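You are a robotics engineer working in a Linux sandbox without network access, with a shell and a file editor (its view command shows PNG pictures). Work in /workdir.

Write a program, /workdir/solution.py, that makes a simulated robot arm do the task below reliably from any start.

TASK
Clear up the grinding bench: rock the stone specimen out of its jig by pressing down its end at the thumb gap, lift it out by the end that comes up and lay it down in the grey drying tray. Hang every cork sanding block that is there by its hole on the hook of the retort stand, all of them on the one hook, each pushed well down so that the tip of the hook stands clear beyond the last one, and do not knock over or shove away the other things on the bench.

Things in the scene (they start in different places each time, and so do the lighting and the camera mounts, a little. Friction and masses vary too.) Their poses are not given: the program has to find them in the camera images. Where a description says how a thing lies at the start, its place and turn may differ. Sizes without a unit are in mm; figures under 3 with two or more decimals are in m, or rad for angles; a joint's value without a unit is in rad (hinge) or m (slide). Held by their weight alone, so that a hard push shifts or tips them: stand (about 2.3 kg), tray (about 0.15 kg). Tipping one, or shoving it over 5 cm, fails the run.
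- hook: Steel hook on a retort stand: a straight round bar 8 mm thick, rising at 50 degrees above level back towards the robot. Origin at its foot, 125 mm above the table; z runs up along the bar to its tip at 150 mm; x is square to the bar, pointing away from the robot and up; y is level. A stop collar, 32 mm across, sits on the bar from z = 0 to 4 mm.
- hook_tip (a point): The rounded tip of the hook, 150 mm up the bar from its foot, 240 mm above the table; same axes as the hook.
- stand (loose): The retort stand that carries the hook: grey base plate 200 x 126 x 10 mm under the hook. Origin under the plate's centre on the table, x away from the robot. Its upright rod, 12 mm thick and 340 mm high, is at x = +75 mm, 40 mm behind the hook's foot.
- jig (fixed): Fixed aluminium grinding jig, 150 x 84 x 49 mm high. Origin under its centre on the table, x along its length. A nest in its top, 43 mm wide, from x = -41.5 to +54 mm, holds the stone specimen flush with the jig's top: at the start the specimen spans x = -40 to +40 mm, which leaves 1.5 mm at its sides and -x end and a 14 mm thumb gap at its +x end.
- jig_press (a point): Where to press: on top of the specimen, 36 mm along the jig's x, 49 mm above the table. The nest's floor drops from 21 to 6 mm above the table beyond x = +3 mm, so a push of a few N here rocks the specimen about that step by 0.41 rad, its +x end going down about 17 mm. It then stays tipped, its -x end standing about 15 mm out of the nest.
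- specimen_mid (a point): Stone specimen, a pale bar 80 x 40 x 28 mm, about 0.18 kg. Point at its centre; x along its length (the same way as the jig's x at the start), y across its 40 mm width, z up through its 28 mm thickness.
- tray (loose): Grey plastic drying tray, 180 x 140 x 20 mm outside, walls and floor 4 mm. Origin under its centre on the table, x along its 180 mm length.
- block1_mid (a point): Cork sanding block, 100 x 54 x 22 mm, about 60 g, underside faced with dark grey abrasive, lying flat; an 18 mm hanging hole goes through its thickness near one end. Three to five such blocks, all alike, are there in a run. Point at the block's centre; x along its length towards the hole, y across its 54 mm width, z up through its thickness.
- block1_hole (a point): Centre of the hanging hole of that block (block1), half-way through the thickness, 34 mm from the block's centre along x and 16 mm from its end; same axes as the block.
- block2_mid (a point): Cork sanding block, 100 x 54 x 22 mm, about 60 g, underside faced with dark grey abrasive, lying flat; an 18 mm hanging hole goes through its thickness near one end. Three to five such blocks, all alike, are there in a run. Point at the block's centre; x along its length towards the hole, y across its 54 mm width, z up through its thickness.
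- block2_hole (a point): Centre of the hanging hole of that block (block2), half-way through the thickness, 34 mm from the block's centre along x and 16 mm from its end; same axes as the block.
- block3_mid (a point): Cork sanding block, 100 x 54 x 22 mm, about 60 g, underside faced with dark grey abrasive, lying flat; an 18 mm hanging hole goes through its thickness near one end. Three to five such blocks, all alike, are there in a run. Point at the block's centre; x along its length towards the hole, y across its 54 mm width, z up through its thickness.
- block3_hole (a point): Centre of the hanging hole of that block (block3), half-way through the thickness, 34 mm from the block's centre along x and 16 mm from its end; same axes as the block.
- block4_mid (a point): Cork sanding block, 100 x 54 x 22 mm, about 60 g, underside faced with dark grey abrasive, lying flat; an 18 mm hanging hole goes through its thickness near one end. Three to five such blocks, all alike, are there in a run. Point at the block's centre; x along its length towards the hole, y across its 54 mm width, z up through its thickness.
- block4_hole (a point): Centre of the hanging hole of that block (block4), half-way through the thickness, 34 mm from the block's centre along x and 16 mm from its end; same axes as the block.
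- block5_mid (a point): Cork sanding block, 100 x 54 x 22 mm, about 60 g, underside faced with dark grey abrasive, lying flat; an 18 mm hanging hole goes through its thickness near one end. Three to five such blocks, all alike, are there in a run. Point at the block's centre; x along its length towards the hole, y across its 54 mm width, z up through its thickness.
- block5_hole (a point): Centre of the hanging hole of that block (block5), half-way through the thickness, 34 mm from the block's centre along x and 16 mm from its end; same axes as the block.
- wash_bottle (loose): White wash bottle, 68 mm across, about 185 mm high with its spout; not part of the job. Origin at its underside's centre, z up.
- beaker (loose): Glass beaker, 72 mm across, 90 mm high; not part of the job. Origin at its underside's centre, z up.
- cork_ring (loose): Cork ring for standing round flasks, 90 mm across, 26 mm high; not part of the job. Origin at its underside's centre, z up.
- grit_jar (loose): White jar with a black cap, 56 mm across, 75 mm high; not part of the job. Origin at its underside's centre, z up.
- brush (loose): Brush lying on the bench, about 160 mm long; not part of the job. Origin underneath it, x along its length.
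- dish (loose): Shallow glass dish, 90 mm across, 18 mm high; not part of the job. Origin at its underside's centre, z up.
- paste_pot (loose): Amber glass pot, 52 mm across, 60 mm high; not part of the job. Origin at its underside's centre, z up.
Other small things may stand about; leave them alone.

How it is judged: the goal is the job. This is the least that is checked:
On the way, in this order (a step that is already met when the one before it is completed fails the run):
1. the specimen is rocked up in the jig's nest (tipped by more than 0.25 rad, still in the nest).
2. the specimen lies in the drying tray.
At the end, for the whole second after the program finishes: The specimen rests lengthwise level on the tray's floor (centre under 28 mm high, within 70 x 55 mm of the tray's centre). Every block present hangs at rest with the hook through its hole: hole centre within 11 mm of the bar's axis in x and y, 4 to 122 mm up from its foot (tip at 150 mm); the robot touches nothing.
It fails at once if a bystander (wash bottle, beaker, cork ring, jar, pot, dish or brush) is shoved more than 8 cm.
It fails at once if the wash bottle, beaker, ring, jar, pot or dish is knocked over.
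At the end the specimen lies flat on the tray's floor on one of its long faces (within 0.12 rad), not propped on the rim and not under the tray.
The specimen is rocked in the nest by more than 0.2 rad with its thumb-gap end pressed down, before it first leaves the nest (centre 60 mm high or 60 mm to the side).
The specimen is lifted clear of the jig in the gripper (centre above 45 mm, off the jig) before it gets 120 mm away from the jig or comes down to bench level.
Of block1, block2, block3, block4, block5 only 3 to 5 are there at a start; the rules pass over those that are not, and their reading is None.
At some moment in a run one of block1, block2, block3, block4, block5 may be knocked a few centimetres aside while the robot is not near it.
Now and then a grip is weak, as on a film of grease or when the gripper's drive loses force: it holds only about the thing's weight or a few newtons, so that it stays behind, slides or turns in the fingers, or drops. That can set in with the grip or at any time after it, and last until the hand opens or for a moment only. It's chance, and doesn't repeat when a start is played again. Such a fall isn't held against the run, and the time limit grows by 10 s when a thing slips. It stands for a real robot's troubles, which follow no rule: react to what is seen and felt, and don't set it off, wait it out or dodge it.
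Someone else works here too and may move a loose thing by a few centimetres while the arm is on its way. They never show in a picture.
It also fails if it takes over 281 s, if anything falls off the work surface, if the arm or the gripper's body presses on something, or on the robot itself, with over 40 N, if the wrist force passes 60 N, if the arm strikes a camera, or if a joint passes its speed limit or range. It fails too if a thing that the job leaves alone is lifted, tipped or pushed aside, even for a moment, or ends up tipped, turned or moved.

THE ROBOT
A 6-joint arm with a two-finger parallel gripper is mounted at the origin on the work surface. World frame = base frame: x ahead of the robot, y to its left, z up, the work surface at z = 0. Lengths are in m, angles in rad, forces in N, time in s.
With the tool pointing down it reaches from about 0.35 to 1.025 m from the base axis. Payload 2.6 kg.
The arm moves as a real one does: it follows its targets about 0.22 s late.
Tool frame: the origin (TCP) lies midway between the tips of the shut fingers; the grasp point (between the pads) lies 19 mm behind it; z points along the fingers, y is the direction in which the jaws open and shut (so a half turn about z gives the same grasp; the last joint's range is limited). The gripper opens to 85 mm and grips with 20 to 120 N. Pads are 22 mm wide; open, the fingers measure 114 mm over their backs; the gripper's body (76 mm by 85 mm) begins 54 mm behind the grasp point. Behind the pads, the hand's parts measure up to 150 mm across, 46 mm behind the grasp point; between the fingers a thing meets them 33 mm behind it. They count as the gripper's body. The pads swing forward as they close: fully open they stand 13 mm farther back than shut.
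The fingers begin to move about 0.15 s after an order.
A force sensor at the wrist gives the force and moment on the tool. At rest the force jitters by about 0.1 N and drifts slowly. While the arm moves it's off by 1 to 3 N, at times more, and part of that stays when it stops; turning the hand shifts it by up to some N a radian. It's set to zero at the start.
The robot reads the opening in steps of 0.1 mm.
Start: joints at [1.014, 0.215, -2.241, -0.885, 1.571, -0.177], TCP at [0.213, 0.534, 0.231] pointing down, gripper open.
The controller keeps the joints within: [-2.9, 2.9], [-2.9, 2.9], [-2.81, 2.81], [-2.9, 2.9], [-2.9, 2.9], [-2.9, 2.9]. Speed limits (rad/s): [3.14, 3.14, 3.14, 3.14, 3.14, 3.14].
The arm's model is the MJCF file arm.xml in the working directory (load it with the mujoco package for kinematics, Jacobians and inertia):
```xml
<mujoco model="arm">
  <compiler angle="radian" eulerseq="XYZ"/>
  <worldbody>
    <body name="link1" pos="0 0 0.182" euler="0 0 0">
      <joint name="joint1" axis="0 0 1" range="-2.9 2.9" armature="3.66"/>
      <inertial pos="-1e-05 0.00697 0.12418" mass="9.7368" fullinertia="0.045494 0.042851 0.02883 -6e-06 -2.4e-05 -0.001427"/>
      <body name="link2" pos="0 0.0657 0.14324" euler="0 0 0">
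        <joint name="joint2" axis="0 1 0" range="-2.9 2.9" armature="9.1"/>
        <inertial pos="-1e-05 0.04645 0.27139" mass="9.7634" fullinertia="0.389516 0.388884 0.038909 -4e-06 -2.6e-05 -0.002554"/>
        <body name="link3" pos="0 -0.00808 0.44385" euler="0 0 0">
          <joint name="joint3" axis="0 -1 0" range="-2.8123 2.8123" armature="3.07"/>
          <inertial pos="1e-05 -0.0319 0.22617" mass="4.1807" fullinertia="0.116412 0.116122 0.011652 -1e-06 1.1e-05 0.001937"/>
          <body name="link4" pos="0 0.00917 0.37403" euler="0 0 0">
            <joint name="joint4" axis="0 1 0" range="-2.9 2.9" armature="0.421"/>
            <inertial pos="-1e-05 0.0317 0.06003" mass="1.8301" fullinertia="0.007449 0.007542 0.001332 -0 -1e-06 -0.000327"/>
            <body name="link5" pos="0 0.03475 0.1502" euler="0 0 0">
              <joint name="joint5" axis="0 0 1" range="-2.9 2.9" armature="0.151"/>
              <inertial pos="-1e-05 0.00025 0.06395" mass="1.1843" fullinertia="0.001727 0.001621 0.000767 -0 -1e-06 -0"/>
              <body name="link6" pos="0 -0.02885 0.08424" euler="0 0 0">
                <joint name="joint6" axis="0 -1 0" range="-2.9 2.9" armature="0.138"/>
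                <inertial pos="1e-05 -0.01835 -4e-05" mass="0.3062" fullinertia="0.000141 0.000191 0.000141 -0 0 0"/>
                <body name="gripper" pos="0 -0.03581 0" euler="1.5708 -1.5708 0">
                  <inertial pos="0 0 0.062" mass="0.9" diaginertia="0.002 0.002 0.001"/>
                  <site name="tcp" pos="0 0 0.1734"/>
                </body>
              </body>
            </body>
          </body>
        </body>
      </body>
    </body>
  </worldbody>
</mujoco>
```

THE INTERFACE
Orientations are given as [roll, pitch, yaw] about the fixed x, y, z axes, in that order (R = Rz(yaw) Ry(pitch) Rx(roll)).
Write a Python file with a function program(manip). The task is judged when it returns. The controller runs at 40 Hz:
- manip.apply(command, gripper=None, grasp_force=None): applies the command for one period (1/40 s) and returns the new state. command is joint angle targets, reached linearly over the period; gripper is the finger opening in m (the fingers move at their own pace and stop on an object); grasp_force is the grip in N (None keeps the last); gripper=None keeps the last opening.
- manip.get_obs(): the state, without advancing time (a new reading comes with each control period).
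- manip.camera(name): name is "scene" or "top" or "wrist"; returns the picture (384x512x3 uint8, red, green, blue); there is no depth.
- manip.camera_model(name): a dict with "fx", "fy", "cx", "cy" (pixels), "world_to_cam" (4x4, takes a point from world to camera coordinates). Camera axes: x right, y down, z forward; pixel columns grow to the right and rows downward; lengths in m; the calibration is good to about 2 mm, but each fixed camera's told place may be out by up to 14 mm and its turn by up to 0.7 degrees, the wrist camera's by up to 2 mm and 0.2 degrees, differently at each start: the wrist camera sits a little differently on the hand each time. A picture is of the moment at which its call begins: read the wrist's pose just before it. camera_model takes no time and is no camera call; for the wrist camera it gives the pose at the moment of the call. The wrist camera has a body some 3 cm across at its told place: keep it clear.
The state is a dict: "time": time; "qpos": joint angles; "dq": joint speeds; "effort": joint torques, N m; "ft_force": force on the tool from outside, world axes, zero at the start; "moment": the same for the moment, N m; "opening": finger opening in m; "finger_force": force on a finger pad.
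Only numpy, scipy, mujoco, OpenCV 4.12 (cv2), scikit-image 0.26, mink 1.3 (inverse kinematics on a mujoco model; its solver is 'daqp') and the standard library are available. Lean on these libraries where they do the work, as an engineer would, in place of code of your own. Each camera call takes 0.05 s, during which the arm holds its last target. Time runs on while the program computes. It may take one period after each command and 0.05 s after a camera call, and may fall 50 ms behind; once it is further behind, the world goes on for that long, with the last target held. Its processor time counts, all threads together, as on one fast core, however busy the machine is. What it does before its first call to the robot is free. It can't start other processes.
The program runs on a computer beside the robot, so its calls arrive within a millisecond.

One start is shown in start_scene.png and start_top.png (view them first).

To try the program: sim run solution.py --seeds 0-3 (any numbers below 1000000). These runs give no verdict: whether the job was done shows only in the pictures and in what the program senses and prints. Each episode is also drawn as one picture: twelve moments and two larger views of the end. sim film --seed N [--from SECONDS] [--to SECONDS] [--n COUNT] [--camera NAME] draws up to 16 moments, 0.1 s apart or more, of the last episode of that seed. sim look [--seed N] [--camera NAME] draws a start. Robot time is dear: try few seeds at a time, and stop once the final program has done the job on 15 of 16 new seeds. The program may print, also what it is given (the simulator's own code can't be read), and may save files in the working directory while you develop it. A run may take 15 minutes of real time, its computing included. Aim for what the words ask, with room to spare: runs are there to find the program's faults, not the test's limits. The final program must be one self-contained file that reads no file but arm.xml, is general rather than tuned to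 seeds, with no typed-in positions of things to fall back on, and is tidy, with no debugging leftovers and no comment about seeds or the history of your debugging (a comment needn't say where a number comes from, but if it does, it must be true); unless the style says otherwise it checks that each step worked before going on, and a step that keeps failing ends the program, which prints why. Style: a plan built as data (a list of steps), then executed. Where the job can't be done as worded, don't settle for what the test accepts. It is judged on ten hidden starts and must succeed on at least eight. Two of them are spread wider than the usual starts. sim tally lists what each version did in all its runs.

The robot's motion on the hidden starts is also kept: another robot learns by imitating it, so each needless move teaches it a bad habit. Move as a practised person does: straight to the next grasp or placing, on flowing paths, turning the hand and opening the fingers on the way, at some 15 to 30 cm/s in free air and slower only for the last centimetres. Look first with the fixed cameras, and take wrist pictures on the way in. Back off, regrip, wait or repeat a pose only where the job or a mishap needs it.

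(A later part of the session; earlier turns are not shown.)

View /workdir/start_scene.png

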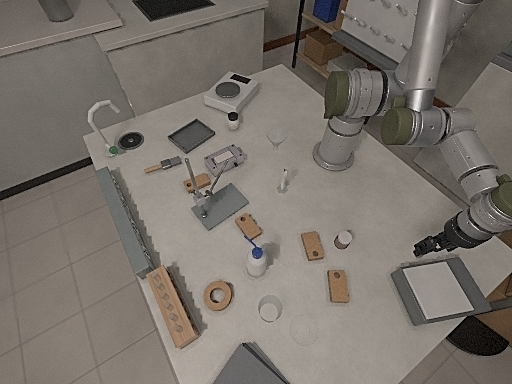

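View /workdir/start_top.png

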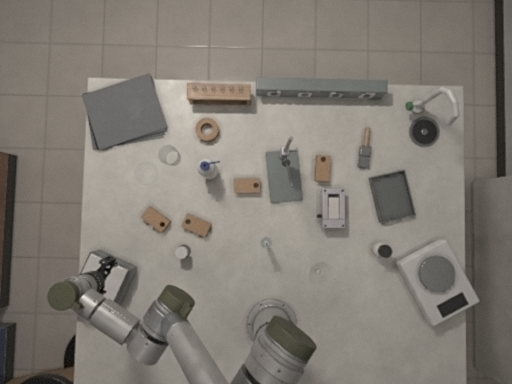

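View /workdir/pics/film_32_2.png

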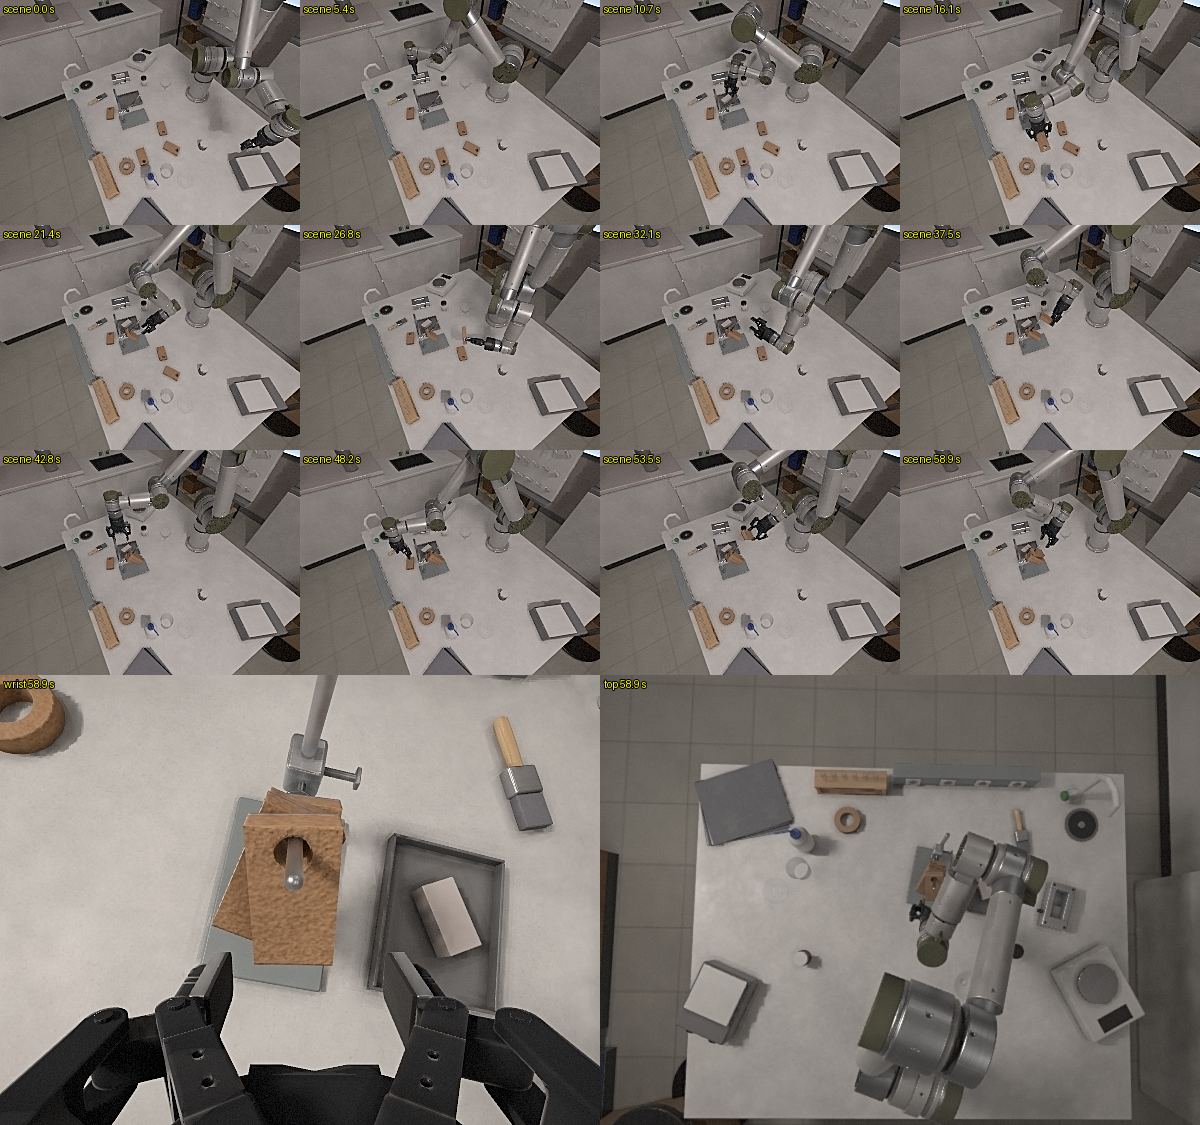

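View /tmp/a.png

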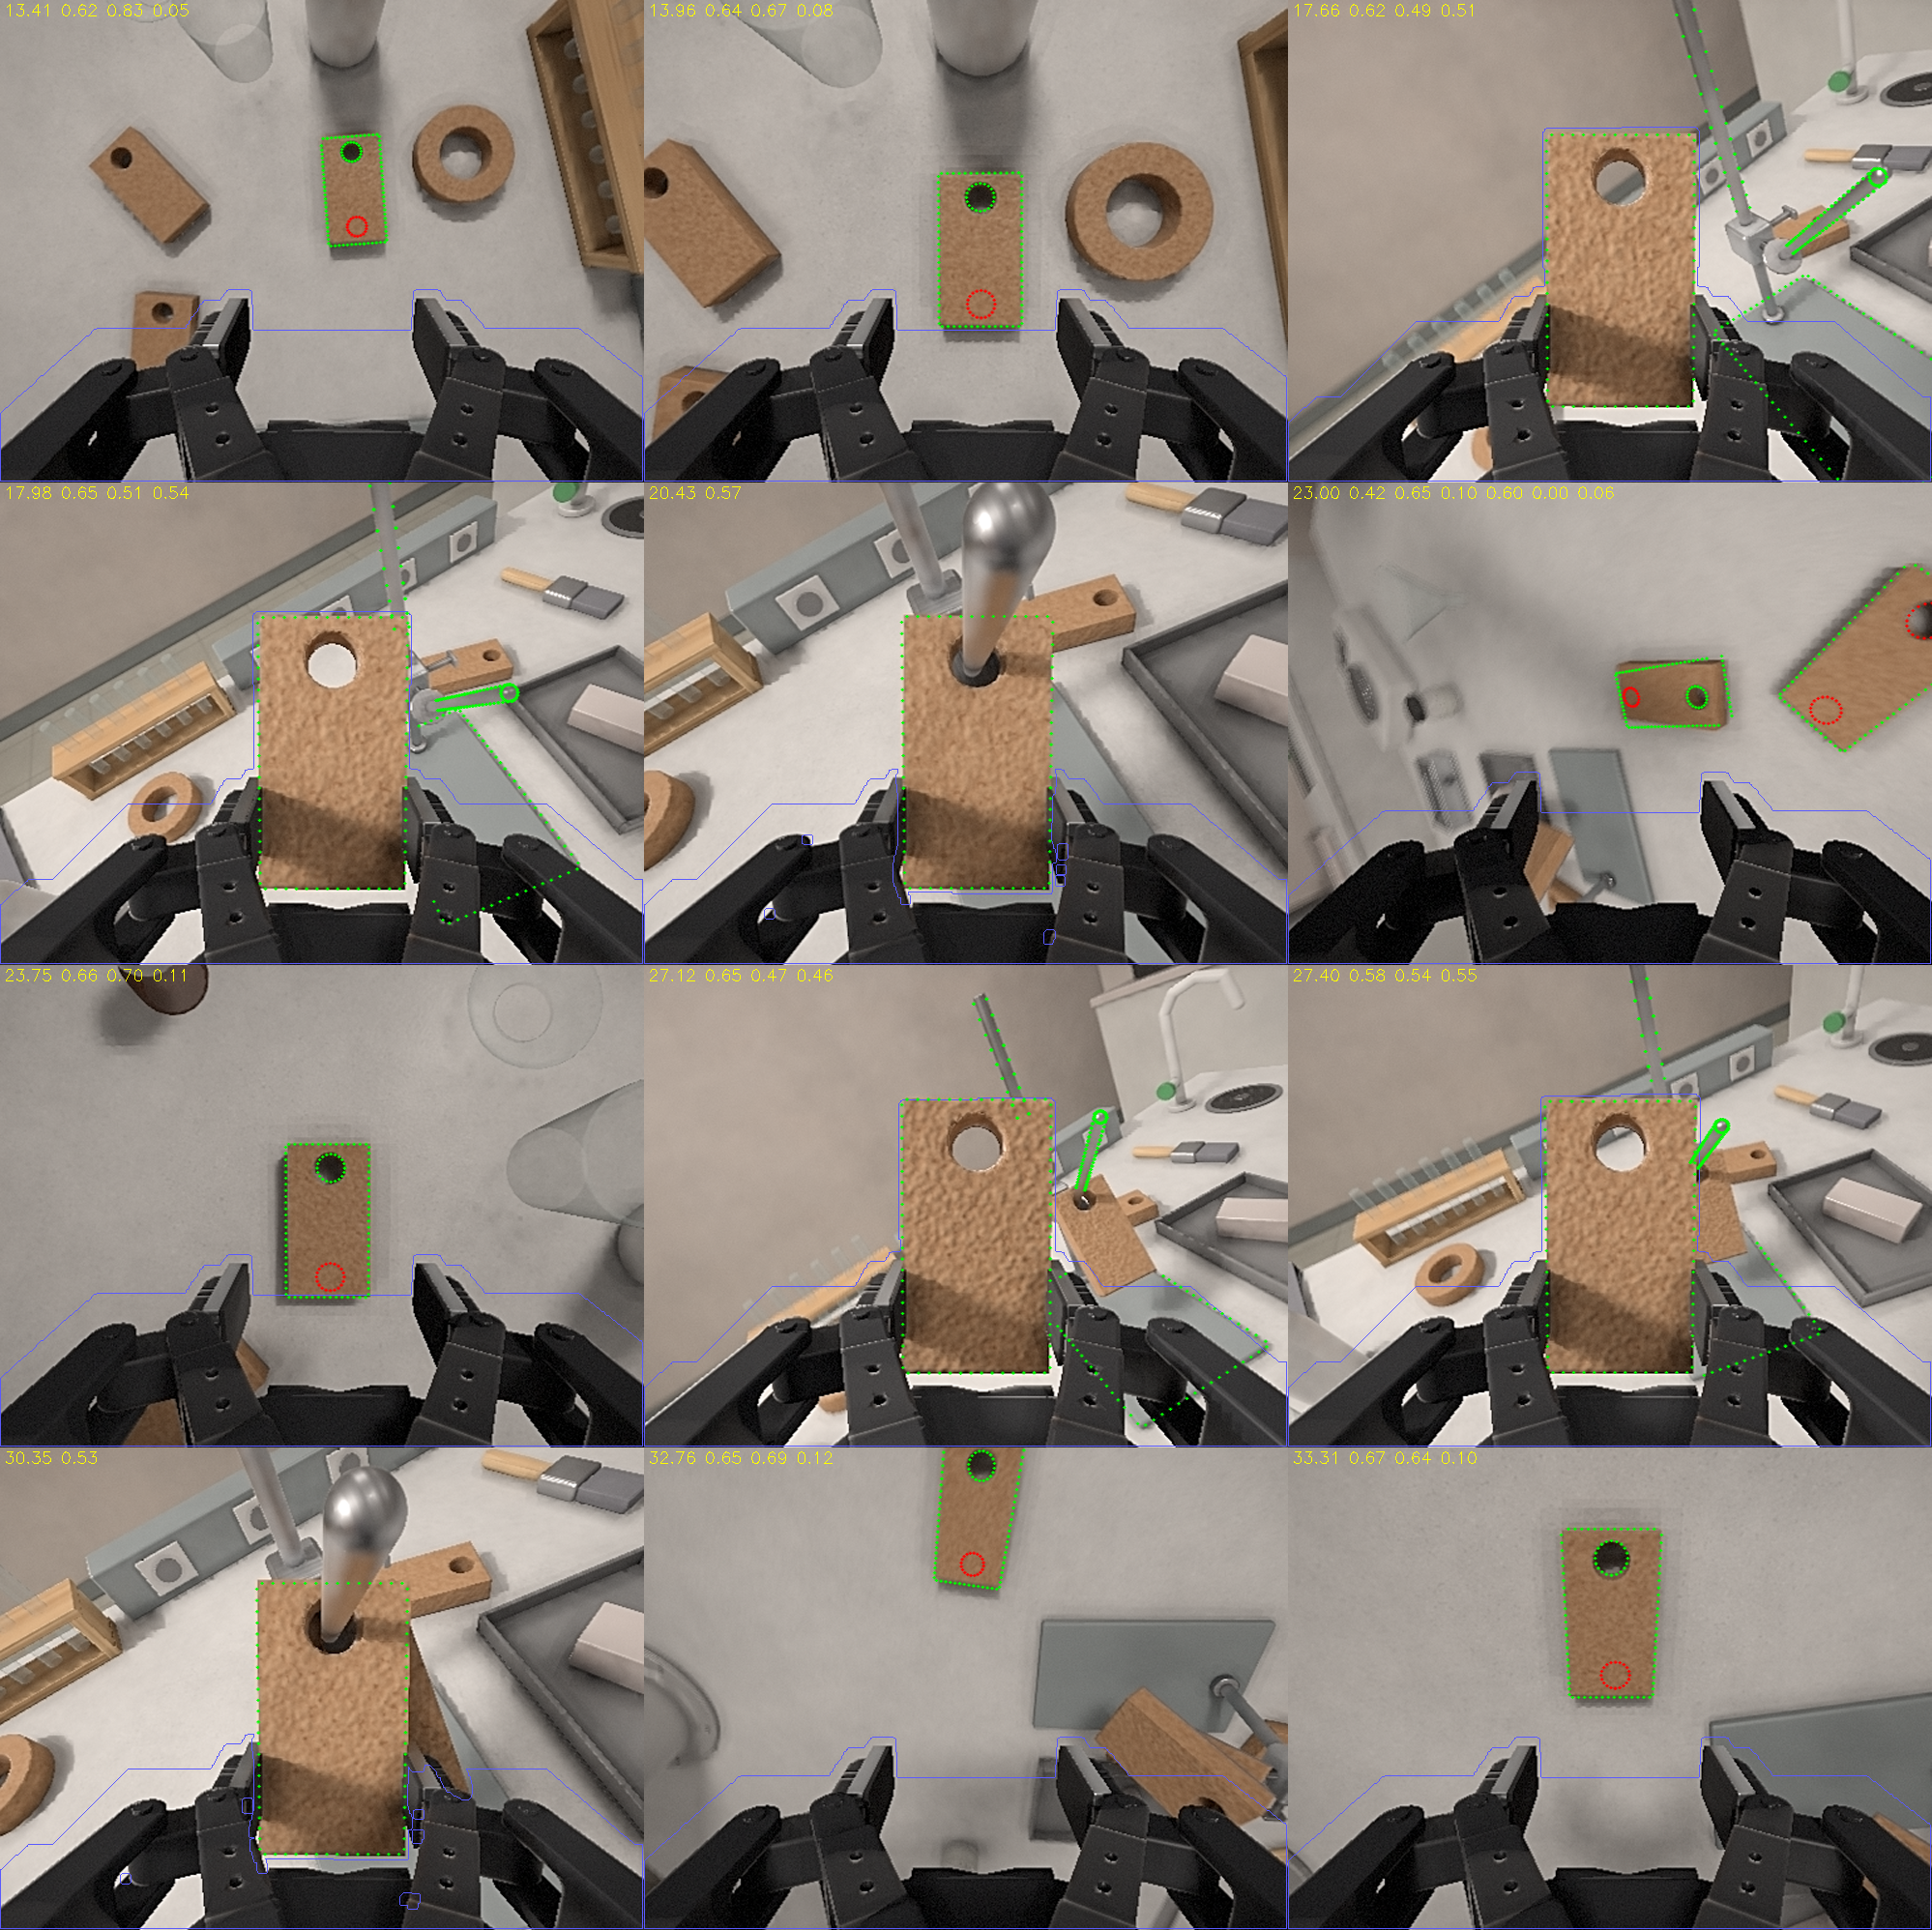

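```bash
cd /workdir && export OMP_NUM_THREADS=1 OPENBLAS_NUM_THREADS=1 && cat > dev/grips.py <<'E'
import sys,pickle,numpy as np
for s in sys.argv[1:]:
    log,pics=pickle.load(open(f'data/run_{s}.pkl','rb'))
    last=None;out=[]
    for q,k,o in log:
        if k: out.append(f"\n{o['time']:.2f} {k}: ")
        cur=(o['opening']*1e3,o['finger_force'])
        if (cur[1]>0.3 or last and last[1]>0.3) and (last is None or abs(cur[0]-last[0])>.25 or abs(cur[1]-last[1])>8):
            out.append(f"[{o['time']:.2f} {cur[0]:.1f} {cur[1]:.0f}N]");last=cur
    print('seed',s,''.join(out))
E
python dev/grips.py 1 2
```

```text
seed 1 
0.93 {'gripper': 0.0}: [5.40 0.0 0N]
5.83 {'gripper': 0.056}: [5.97 2.5 0N]
6.75 {'gripper': 0.0, 'grasp_force': 80}: [6.97 42.8 2N][7.00 39.1 14N][7.03 36.2 78N][7.05 35.9 80N]
9.85 {'gripper': 0.056}: [10.00 38.4 26N][10.03 41.7 0N]
10.83 {'gripper': 0.065}: 
13.01 {'gripper': 0.0, 'grasp_force': 70}: [13.23 52.3 59N][13.26 51.6 73N][13.33 51.3 72N]
17.38 {'gripper': 0.065}: [17.76 65.0 0N]
18.16 {'gripper': 0.065}: 
20.36 {'gripper': 0.0, 'grasp_force': 70}: [20.58 52.3 60N][20.61 51.7 71N][20.66 51.4 71N]
24.33 {'gripper': 0.065}: [24.65 65.0 0N]
25.05 {'gripper': 0.065}: 
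27.80 {'gripper': 0.0, 'grasp_force': 70}: [28.02 52.3 59N][28.05 51.7 71N][28.10 51.4 71N][28.32 51.2 73N]
32.33 {'gripper': 0.065}: [32.65 65.0 0N]
33.05 {'gripper': 0.0698}: 
35.90 {'gripper': 0.0, 'grasp_force': 70}: [36.12 56.7 0N][36.15 53.5 58N][36.17 52.5 70N][36.20 52.2 69N][36.25 51.9 70N][36.45 51.6 71N]
41.95 {'gripper': 0.07}: [42.10 54.1 0N]
42.25 {'gripper': 0.085}: 
42.27 {'gripper': 0.085}: 
44.67 {'gripper': 0.065}: 
45.89 {'gripper': 0.0, 'grasp_force': 70}: [46.07 59.2 1N][46.09 55.6 0N][46.12 52.3 59N][46.14 51.7 71N][46.19 51.4 71N][46.37 51.2 73N]
50.09 {'gripper': 0.065}: [50.30 61.9 0N]
50.70 {'gripper': 0.0746}: 
53.70 {'gripper': 0.0, 'grasp_force': 70}: [53.92 61.7 15N][53.95 58.5 66N][53.98 57.3 68N][54.18 55.9 67N][54.43 55.6 69N]
54.56 {'gripper': 0.0746}: [54.71 57.9 0N]
56.18 {'gripper': 0.0, 'grasp_force': 70}: [56.41 61.7 19N][56.43 58.7 69N][56.46 57.6 69N][56.69 56.2 67N][56.94 55.9 69N]
57.07 {'gripper': 0.0746}: [57.22 58.2 0N]
58.69 {'gripper': 0.0, 'grasp_force': 70}: [58.92 61.7 20N][58.94 58.7 70N][58.97 57.8 69N][59.16 56.3 66N][59.38 56.0 69N]
59.53 {'gripper': 0.0746}: [59.68 58.4 0N]
61.16 {'gripper': 0.0, 'grasp_force': 70}: [61.38 61.7 19N][61.41 58.7 69N][61.43 57.6 69N][61.62 56.3 67N][61.79 56.0 67N]
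61.99 {'gripper': 0.0746}: [62.14 58.2 0N]
63.62 {'gripper': 0.0, 'grasp_force': 70}: [63.84 61.7 19N][63.87 58.7 69N][63.89 57.6 69N]
seed 2 
0.83 {'gripper': 0.0}: [5.73 0.0 1N]
6.26 {'gripper': 0.056}: [6.41 2.5 0N]
7.23 {'gripper': 0.0, 'grasp_force': 80}: [7.48 39.1 12N][7.51 36.0 68N][7.53 35.0 79N][7.78 34.7 80N][7.88 34.4 80N]
10.33 {'gripper': 0.056}: [10.43 34.1 79N][10.48 36.6 28N][10.51 40.1 1N][10.53 43.7 0N]
11.26 {'gripper': 0.065}: 
14.86 {'gripper': 0.0, 'grasp_force': 70}: [15.06 55.6 1N][15.08 52.3 57N][15.11 51.6 73N][15.16 51.3 71N]
20.51 {'gripper': 0.065}: [20.75 64.7 0N]
21.15 {'gripper': 0.065}: 
24.68 {'gripper': 0.0, 'grasp_force': 70}: [24.88 55.6 1N][24.90 52.3 57N][24.93 51.6 72N][24.98 51.3 72N]
30.43 {'gripper': 0.065}: [30.71 65.0 0N]
31.11 {'gripper': 0.065}: 
34.26 {'gripper': 0.0, 'grasp_force': 70}: [34.48 52.3 58N][34.51 51.7 71N][34.56 51.4 71N][34.76 51.2 73N][38.26 52.0 37N][38.28 52.8 17N][38.31 53.5 8N][38.33 52.5 45N][38.36 51.6 73N][38.38 51.3 73N][38.53 51.0 73N]
39.28 {'gripper': 0.065}: [39.75 65.0 0N]
40.15 {'gripper': 0.065}: 
44.52 {'gripper': 0.0, 'grasp_force': 70}: [44.75 52.3 58N][44.77 51.6 73N][44.85 51.3 72N][44.98 51.6 59N][45.00 52.5 25N][45.02 53.2 10N][45.05 53.8 4N][45.25 50.9 0N]
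46.15 {'gripper': 0.085}: 
46.70 {'gripper': 0.085}: 
48.87 {'gripper': 0.065}: 
50.04 {'gripper': 0.0, 'grasp_force': 70}: [50.27 52.3 58N][50.29 51.6 73N][50.34 51.3 72N]
55.99 {'gripper': 0.065}: [56.14 53.7 0N]
```

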